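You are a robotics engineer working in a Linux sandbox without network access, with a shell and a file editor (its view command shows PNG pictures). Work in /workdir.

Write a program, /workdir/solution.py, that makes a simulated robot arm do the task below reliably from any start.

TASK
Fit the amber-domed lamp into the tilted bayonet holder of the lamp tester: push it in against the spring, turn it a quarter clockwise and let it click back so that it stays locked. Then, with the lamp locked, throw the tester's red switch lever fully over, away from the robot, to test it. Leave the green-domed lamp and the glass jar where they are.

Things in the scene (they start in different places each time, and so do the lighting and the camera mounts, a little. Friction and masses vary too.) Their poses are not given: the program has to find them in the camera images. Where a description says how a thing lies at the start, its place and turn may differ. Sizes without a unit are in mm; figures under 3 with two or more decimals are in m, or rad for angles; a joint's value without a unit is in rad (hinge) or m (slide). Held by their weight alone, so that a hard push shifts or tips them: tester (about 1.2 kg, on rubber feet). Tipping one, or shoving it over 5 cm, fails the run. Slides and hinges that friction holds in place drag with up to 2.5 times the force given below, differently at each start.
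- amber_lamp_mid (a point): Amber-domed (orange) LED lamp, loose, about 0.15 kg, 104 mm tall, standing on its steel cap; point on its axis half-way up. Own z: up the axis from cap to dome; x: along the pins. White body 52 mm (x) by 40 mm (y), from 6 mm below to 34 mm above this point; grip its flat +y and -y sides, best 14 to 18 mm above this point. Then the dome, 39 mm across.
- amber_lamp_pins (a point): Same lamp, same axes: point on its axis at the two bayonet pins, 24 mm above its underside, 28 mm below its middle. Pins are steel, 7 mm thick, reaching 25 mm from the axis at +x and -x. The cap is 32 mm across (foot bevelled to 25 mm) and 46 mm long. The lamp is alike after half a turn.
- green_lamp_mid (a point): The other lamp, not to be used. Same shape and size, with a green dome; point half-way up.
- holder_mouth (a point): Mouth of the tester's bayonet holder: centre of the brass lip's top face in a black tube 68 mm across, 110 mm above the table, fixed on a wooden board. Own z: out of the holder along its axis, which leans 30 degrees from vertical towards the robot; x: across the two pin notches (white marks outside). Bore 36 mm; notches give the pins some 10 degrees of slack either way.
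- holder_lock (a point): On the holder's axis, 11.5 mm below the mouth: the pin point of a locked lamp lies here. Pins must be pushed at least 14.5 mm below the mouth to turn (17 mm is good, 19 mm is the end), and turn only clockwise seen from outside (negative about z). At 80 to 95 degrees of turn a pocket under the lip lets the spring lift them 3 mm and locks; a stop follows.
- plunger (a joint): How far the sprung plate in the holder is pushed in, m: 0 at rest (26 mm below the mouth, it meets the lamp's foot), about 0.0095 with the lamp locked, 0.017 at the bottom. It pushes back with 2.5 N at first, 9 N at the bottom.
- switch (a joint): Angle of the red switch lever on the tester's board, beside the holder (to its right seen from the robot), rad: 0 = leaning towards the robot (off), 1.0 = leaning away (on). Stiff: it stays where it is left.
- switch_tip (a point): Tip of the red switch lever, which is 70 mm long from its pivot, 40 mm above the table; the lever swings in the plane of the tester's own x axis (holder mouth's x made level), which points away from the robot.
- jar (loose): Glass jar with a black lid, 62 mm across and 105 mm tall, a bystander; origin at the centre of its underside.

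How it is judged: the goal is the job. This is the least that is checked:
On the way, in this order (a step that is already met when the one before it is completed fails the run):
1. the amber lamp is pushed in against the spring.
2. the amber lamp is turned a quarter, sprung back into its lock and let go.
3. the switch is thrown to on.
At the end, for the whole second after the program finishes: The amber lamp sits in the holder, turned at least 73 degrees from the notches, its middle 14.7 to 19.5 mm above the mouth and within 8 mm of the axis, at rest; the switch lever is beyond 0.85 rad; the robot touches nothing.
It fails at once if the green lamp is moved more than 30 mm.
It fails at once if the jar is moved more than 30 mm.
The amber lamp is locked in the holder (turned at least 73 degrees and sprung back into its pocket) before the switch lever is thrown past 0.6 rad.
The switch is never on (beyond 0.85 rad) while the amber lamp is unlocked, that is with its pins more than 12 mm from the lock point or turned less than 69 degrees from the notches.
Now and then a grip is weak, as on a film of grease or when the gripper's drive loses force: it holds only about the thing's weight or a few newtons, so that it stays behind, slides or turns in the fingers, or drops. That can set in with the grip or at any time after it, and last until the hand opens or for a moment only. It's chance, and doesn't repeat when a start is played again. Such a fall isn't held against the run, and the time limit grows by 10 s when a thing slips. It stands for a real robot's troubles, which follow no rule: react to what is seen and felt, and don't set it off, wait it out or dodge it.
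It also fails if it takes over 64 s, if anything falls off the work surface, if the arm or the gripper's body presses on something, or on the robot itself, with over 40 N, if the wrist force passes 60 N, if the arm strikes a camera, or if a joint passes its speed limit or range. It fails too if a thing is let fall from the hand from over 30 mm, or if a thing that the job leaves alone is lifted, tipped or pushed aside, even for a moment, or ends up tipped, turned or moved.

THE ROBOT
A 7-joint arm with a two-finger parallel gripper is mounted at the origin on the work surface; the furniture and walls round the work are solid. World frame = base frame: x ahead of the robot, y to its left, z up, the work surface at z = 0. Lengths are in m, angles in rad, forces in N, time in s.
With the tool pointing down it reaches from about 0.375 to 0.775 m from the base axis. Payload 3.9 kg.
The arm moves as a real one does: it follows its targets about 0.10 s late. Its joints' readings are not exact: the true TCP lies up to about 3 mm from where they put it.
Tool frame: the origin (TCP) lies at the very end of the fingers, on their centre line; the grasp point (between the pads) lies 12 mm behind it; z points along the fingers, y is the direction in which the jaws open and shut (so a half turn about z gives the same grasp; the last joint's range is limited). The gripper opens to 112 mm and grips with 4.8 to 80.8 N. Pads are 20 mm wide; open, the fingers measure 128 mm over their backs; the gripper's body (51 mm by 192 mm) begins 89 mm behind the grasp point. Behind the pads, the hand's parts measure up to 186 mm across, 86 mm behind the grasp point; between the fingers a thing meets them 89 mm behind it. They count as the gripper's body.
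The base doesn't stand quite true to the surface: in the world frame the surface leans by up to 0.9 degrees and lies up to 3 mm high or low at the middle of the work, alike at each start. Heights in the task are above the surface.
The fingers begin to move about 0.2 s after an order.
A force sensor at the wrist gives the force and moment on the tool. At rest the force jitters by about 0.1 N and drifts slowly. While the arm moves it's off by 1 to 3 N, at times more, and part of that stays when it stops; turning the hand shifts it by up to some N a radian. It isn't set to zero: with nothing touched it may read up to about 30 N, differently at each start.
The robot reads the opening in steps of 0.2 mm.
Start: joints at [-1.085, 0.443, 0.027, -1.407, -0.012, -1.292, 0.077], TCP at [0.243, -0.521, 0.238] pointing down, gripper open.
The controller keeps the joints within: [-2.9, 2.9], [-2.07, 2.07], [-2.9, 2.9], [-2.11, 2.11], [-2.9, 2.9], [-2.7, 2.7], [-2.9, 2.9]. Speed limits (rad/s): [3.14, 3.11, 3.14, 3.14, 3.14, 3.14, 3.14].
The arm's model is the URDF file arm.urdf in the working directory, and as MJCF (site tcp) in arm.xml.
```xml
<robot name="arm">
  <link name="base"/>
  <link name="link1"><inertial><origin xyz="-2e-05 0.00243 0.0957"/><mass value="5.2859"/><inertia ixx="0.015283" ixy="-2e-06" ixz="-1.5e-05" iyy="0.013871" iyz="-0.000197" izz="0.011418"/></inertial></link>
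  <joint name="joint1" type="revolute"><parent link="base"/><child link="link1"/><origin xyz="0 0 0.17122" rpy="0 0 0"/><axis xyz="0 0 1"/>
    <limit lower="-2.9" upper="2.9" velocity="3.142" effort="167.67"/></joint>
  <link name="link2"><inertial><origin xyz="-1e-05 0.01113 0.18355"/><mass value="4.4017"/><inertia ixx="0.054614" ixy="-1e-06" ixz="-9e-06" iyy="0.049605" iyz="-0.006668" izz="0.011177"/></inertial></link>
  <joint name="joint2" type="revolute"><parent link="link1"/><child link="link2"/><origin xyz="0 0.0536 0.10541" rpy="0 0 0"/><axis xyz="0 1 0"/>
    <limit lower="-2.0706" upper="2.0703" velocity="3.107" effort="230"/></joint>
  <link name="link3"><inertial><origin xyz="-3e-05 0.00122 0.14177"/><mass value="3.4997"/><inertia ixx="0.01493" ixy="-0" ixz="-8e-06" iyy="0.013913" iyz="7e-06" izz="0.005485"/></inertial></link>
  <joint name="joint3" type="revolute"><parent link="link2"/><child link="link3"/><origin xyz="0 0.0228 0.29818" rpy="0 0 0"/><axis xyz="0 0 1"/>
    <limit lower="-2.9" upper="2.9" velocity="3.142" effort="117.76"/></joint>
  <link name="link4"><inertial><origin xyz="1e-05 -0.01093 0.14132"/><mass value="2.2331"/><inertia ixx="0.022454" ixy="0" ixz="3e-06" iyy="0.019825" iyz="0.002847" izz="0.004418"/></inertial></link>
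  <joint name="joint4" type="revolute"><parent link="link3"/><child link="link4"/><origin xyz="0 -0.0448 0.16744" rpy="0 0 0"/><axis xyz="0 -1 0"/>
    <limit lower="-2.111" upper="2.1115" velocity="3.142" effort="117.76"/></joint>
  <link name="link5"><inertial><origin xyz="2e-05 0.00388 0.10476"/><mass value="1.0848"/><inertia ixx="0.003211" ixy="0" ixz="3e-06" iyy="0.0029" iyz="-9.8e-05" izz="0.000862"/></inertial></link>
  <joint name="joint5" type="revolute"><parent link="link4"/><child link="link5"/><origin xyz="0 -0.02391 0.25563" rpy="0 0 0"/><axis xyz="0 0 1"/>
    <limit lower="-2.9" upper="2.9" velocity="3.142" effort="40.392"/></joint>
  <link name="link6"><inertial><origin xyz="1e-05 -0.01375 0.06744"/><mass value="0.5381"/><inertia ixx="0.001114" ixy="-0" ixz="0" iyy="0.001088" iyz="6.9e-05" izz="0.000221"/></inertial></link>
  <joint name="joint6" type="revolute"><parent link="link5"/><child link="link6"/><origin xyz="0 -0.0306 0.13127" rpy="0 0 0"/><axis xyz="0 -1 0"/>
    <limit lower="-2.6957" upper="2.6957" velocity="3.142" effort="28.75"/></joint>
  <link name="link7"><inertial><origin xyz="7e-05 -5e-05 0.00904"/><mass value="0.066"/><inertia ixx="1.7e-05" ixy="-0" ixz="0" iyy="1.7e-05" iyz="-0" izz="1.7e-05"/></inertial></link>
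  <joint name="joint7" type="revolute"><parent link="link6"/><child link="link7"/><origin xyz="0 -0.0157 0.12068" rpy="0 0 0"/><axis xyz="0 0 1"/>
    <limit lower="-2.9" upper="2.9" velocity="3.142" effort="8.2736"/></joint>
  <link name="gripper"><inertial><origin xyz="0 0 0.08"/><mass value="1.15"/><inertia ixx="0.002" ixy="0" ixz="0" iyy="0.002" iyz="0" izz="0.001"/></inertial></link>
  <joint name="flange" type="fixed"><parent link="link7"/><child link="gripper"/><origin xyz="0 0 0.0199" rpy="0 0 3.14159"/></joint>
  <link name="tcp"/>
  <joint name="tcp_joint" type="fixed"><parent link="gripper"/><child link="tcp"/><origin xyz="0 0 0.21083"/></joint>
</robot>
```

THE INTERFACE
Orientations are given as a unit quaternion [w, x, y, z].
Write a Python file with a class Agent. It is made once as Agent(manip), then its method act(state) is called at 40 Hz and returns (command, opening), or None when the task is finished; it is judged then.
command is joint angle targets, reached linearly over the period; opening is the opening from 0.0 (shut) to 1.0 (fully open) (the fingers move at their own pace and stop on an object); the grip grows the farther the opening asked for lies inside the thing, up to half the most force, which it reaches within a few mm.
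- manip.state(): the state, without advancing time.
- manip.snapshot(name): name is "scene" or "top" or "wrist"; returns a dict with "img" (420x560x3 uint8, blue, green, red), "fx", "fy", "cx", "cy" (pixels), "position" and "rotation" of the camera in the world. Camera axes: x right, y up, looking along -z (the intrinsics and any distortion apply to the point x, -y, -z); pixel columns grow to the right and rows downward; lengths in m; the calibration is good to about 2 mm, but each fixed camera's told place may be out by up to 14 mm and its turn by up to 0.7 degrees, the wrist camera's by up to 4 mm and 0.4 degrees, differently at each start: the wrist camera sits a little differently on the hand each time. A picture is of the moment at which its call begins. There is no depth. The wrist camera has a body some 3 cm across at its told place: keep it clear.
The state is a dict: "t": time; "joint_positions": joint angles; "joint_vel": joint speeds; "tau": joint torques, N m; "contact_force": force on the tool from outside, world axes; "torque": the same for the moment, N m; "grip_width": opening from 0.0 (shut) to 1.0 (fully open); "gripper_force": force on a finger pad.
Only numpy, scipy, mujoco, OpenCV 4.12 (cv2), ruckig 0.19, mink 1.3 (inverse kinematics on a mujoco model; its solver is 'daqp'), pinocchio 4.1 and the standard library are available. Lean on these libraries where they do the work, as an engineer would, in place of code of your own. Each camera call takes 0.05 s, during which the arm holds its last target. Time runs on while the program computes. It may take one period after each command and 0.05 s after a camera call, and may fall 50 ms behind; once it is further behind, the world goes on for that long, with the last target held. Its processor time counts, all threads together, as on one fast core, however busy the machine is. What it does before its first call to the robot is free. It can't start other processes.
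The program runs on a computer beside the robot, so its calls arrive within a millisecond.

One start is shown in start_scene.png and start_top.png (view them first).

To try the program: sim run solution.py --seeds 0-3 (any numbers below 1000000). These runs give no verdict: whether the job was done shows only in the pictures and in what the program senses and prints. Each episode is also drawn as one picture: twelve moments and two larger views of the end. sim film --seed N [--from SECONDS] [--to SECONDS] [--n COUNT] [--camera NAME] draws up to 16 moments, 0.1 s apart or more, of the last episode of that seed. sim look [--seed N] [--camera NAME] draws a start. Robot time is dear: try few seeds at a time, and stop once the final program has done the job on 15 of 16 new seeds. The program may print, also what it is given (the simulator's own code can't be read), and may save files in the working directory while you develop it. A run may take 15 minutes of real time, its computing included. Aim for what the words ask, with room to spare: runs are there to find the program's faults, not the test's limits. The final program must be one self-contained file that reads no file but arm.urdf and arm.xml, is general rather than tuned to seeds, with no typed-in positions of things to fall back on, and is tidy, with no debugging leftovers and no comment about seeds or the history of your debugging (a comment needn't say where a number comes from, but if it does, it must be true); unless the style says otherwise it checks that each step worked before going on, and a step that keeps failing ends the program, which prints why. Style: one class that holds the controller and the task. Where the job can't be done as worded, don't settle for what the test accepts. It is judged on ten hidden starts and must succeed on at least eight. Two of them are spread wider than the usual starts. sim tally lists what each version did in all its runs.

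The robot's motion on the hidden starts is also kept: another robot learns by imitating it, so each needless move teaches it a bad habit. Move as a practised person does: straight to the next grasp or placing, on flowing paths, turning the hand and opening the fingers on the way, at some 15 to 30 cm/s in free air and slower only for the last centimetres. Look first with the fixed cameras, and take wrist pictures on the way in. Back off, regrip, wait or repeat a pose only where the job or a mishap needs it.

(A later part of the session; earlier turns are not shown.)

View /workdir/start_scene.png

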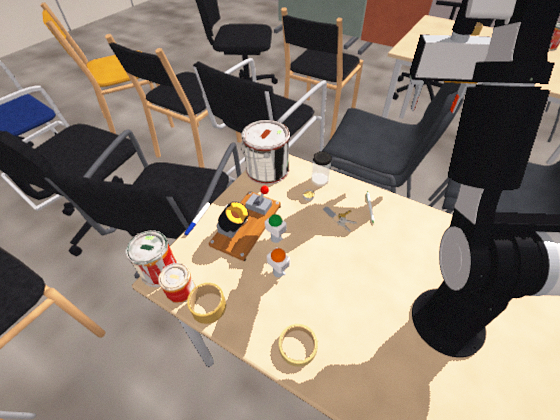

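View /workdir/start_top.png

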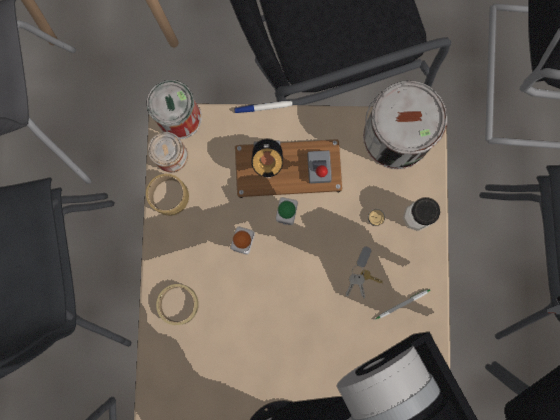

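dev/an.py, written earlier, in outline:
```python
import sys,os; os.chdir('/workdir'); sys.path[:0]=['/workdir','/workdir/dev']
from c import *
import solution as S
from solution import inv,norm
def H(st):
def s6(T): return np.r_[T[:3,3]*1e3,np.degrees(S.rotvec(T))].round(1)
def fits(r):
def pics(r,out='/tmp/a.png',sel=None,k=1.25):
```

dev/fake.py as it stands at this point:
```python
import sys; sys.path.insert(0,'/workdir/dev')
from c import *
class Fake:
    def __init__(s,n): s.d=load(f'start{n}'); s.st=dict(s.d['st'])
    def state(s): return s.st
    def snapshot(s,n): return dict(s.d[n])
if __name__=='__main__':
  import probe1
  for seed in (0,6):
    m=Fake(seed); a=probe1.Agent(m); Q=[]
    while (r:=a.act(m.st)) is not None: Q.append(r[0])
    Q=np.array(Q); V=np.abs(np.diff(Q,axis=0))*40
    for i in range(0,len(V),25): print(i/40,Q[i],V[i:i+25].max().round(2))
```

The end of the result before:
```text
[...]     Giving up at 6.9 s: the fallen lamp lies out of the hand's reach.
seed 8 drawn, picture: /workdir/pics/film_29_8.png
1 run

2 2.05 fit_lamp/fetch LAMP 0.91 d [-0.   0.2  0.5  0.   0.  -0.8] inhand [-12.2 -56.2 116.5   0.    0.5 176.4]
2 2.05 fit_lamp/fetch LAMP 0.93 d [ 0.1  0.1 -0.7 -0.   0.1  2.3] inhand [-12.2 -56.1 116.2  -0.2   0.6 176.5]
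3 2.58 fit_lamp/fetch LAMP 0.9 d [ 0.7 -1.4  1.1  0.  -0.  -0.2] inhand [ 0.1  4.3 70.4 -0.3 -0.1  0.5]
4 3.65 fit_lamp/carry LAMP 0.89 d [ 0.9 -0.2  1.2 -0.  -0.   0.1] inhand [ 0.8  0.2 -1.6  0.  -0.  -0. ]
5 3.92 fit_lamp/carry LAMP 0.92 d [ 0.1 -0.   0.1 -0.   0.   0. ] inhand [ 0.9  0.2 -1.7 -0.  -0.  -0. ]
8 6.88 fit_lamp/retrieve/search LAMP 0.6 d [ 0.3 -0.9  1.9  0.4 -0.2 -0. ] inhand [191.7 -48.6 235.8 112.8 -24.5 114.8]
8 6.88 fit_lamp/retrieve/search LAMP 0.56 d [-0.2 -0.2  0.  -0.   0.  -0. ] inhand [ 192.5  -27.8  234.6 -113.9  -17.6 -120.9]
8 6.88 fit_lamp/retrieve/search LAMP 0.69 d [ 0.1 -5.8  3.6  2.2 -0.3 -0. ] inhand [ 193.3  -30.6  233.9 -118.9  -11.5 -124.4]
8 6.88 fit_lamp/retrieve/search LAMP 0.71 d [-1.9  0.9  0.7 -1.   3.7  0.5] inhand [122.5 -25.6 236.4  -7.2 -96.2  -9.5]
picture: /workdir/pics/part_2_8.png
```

```bash
cd /workdir; cat > dev/t3.py <<'E'
from an import *
from fake import Fake
r=load('r'+sys.argv[1]); l=r['log'][-1]
m=Fake(8); a=S.Agent(m); a.state=m.st; a.calibrate_wrist_camera(); a.survey()
a.state=l['st']; a.commanded.update(l['st']['joint_positions']); a.goal=a.hand(); a.swivel=-.8; a.home=a.lamp; a.lamp=l['lamp']; a.tester=l['tester']
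print(s6(inv(a.tester)@a.lamp),a.lamp[:3,2],a.green)
w=a.workable
def ww(t,s):
    ok=w(t,s); print(t[:3,3],t[:3,2],s,round(a.clearance(t),3),ok); return ok
a.workable=ww
try: a.plan_stand_up()
except RuntimeError as e: print(e)
pics(r,'/tmp/a.png',[6,7,8],2)
E
python dev/t3.py 8
```

View /tmp/a.png

```text
[-77.8 -72.2  29.3  -7.1  95.8   9.5] [ 0.9511  0.2909 -0.1041] [array([0.4105, 0.0836, 0.089 ])]
[ 0.5516 -0.0129  0.0169] [-0.5706 -0.1424 -0.8087] -0.8 -0.017 False
[ 0.5516 -0.0129  0.0169] [-0.5706 -0.1424 -0.8087] 0.0 -0.017 False
[ 0.5516 -0.0129  0.0169] [-0.5706 -0.1424 -0.8087] -0.8 -0.017 False
[ 0.5516 -0.0129  0.0169] [-0.5706 -0.1424 -0.8087] 0.0 -0.017 False
[ 0.5527 -0.0125  0.0162] [-0.4285 -0.0962 -0.8984] -0.8 -0.011 False
[ 0.5527 -0.0125  0.0162] [-0.4285 -0.0962 -0.8984] 0.0 -0.011 False
[ 0.5527 -0.0125  0.0162] [-0.4285 -0.0962 -0.8984] -0.8 -0.011 False
[ 0.5527 -0.0125  0.0162] [-0.4285 -0.0962 -0.8984] 0.0 -0.011 False
[ 0.5552 -0.0117  0.0154] [-0.1098  0.0035 -0.9939] -0.8 -0.009 False
[ 0.5552 -0.0117  0.0154] [-0.1098  0.0035 -0.9939] 0.0 -0.009 False
[ 0.5552 -0.0117  0.0154] [-0.1098  0.0035 -0.9939] -0.8 -0.009 False
[ 0.5552 -0.0117  0.0154] [-0.1098  0.0035 -0.9939] 0.0 -0.009 False
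the fallen lamp lies out of the hand's reach
```

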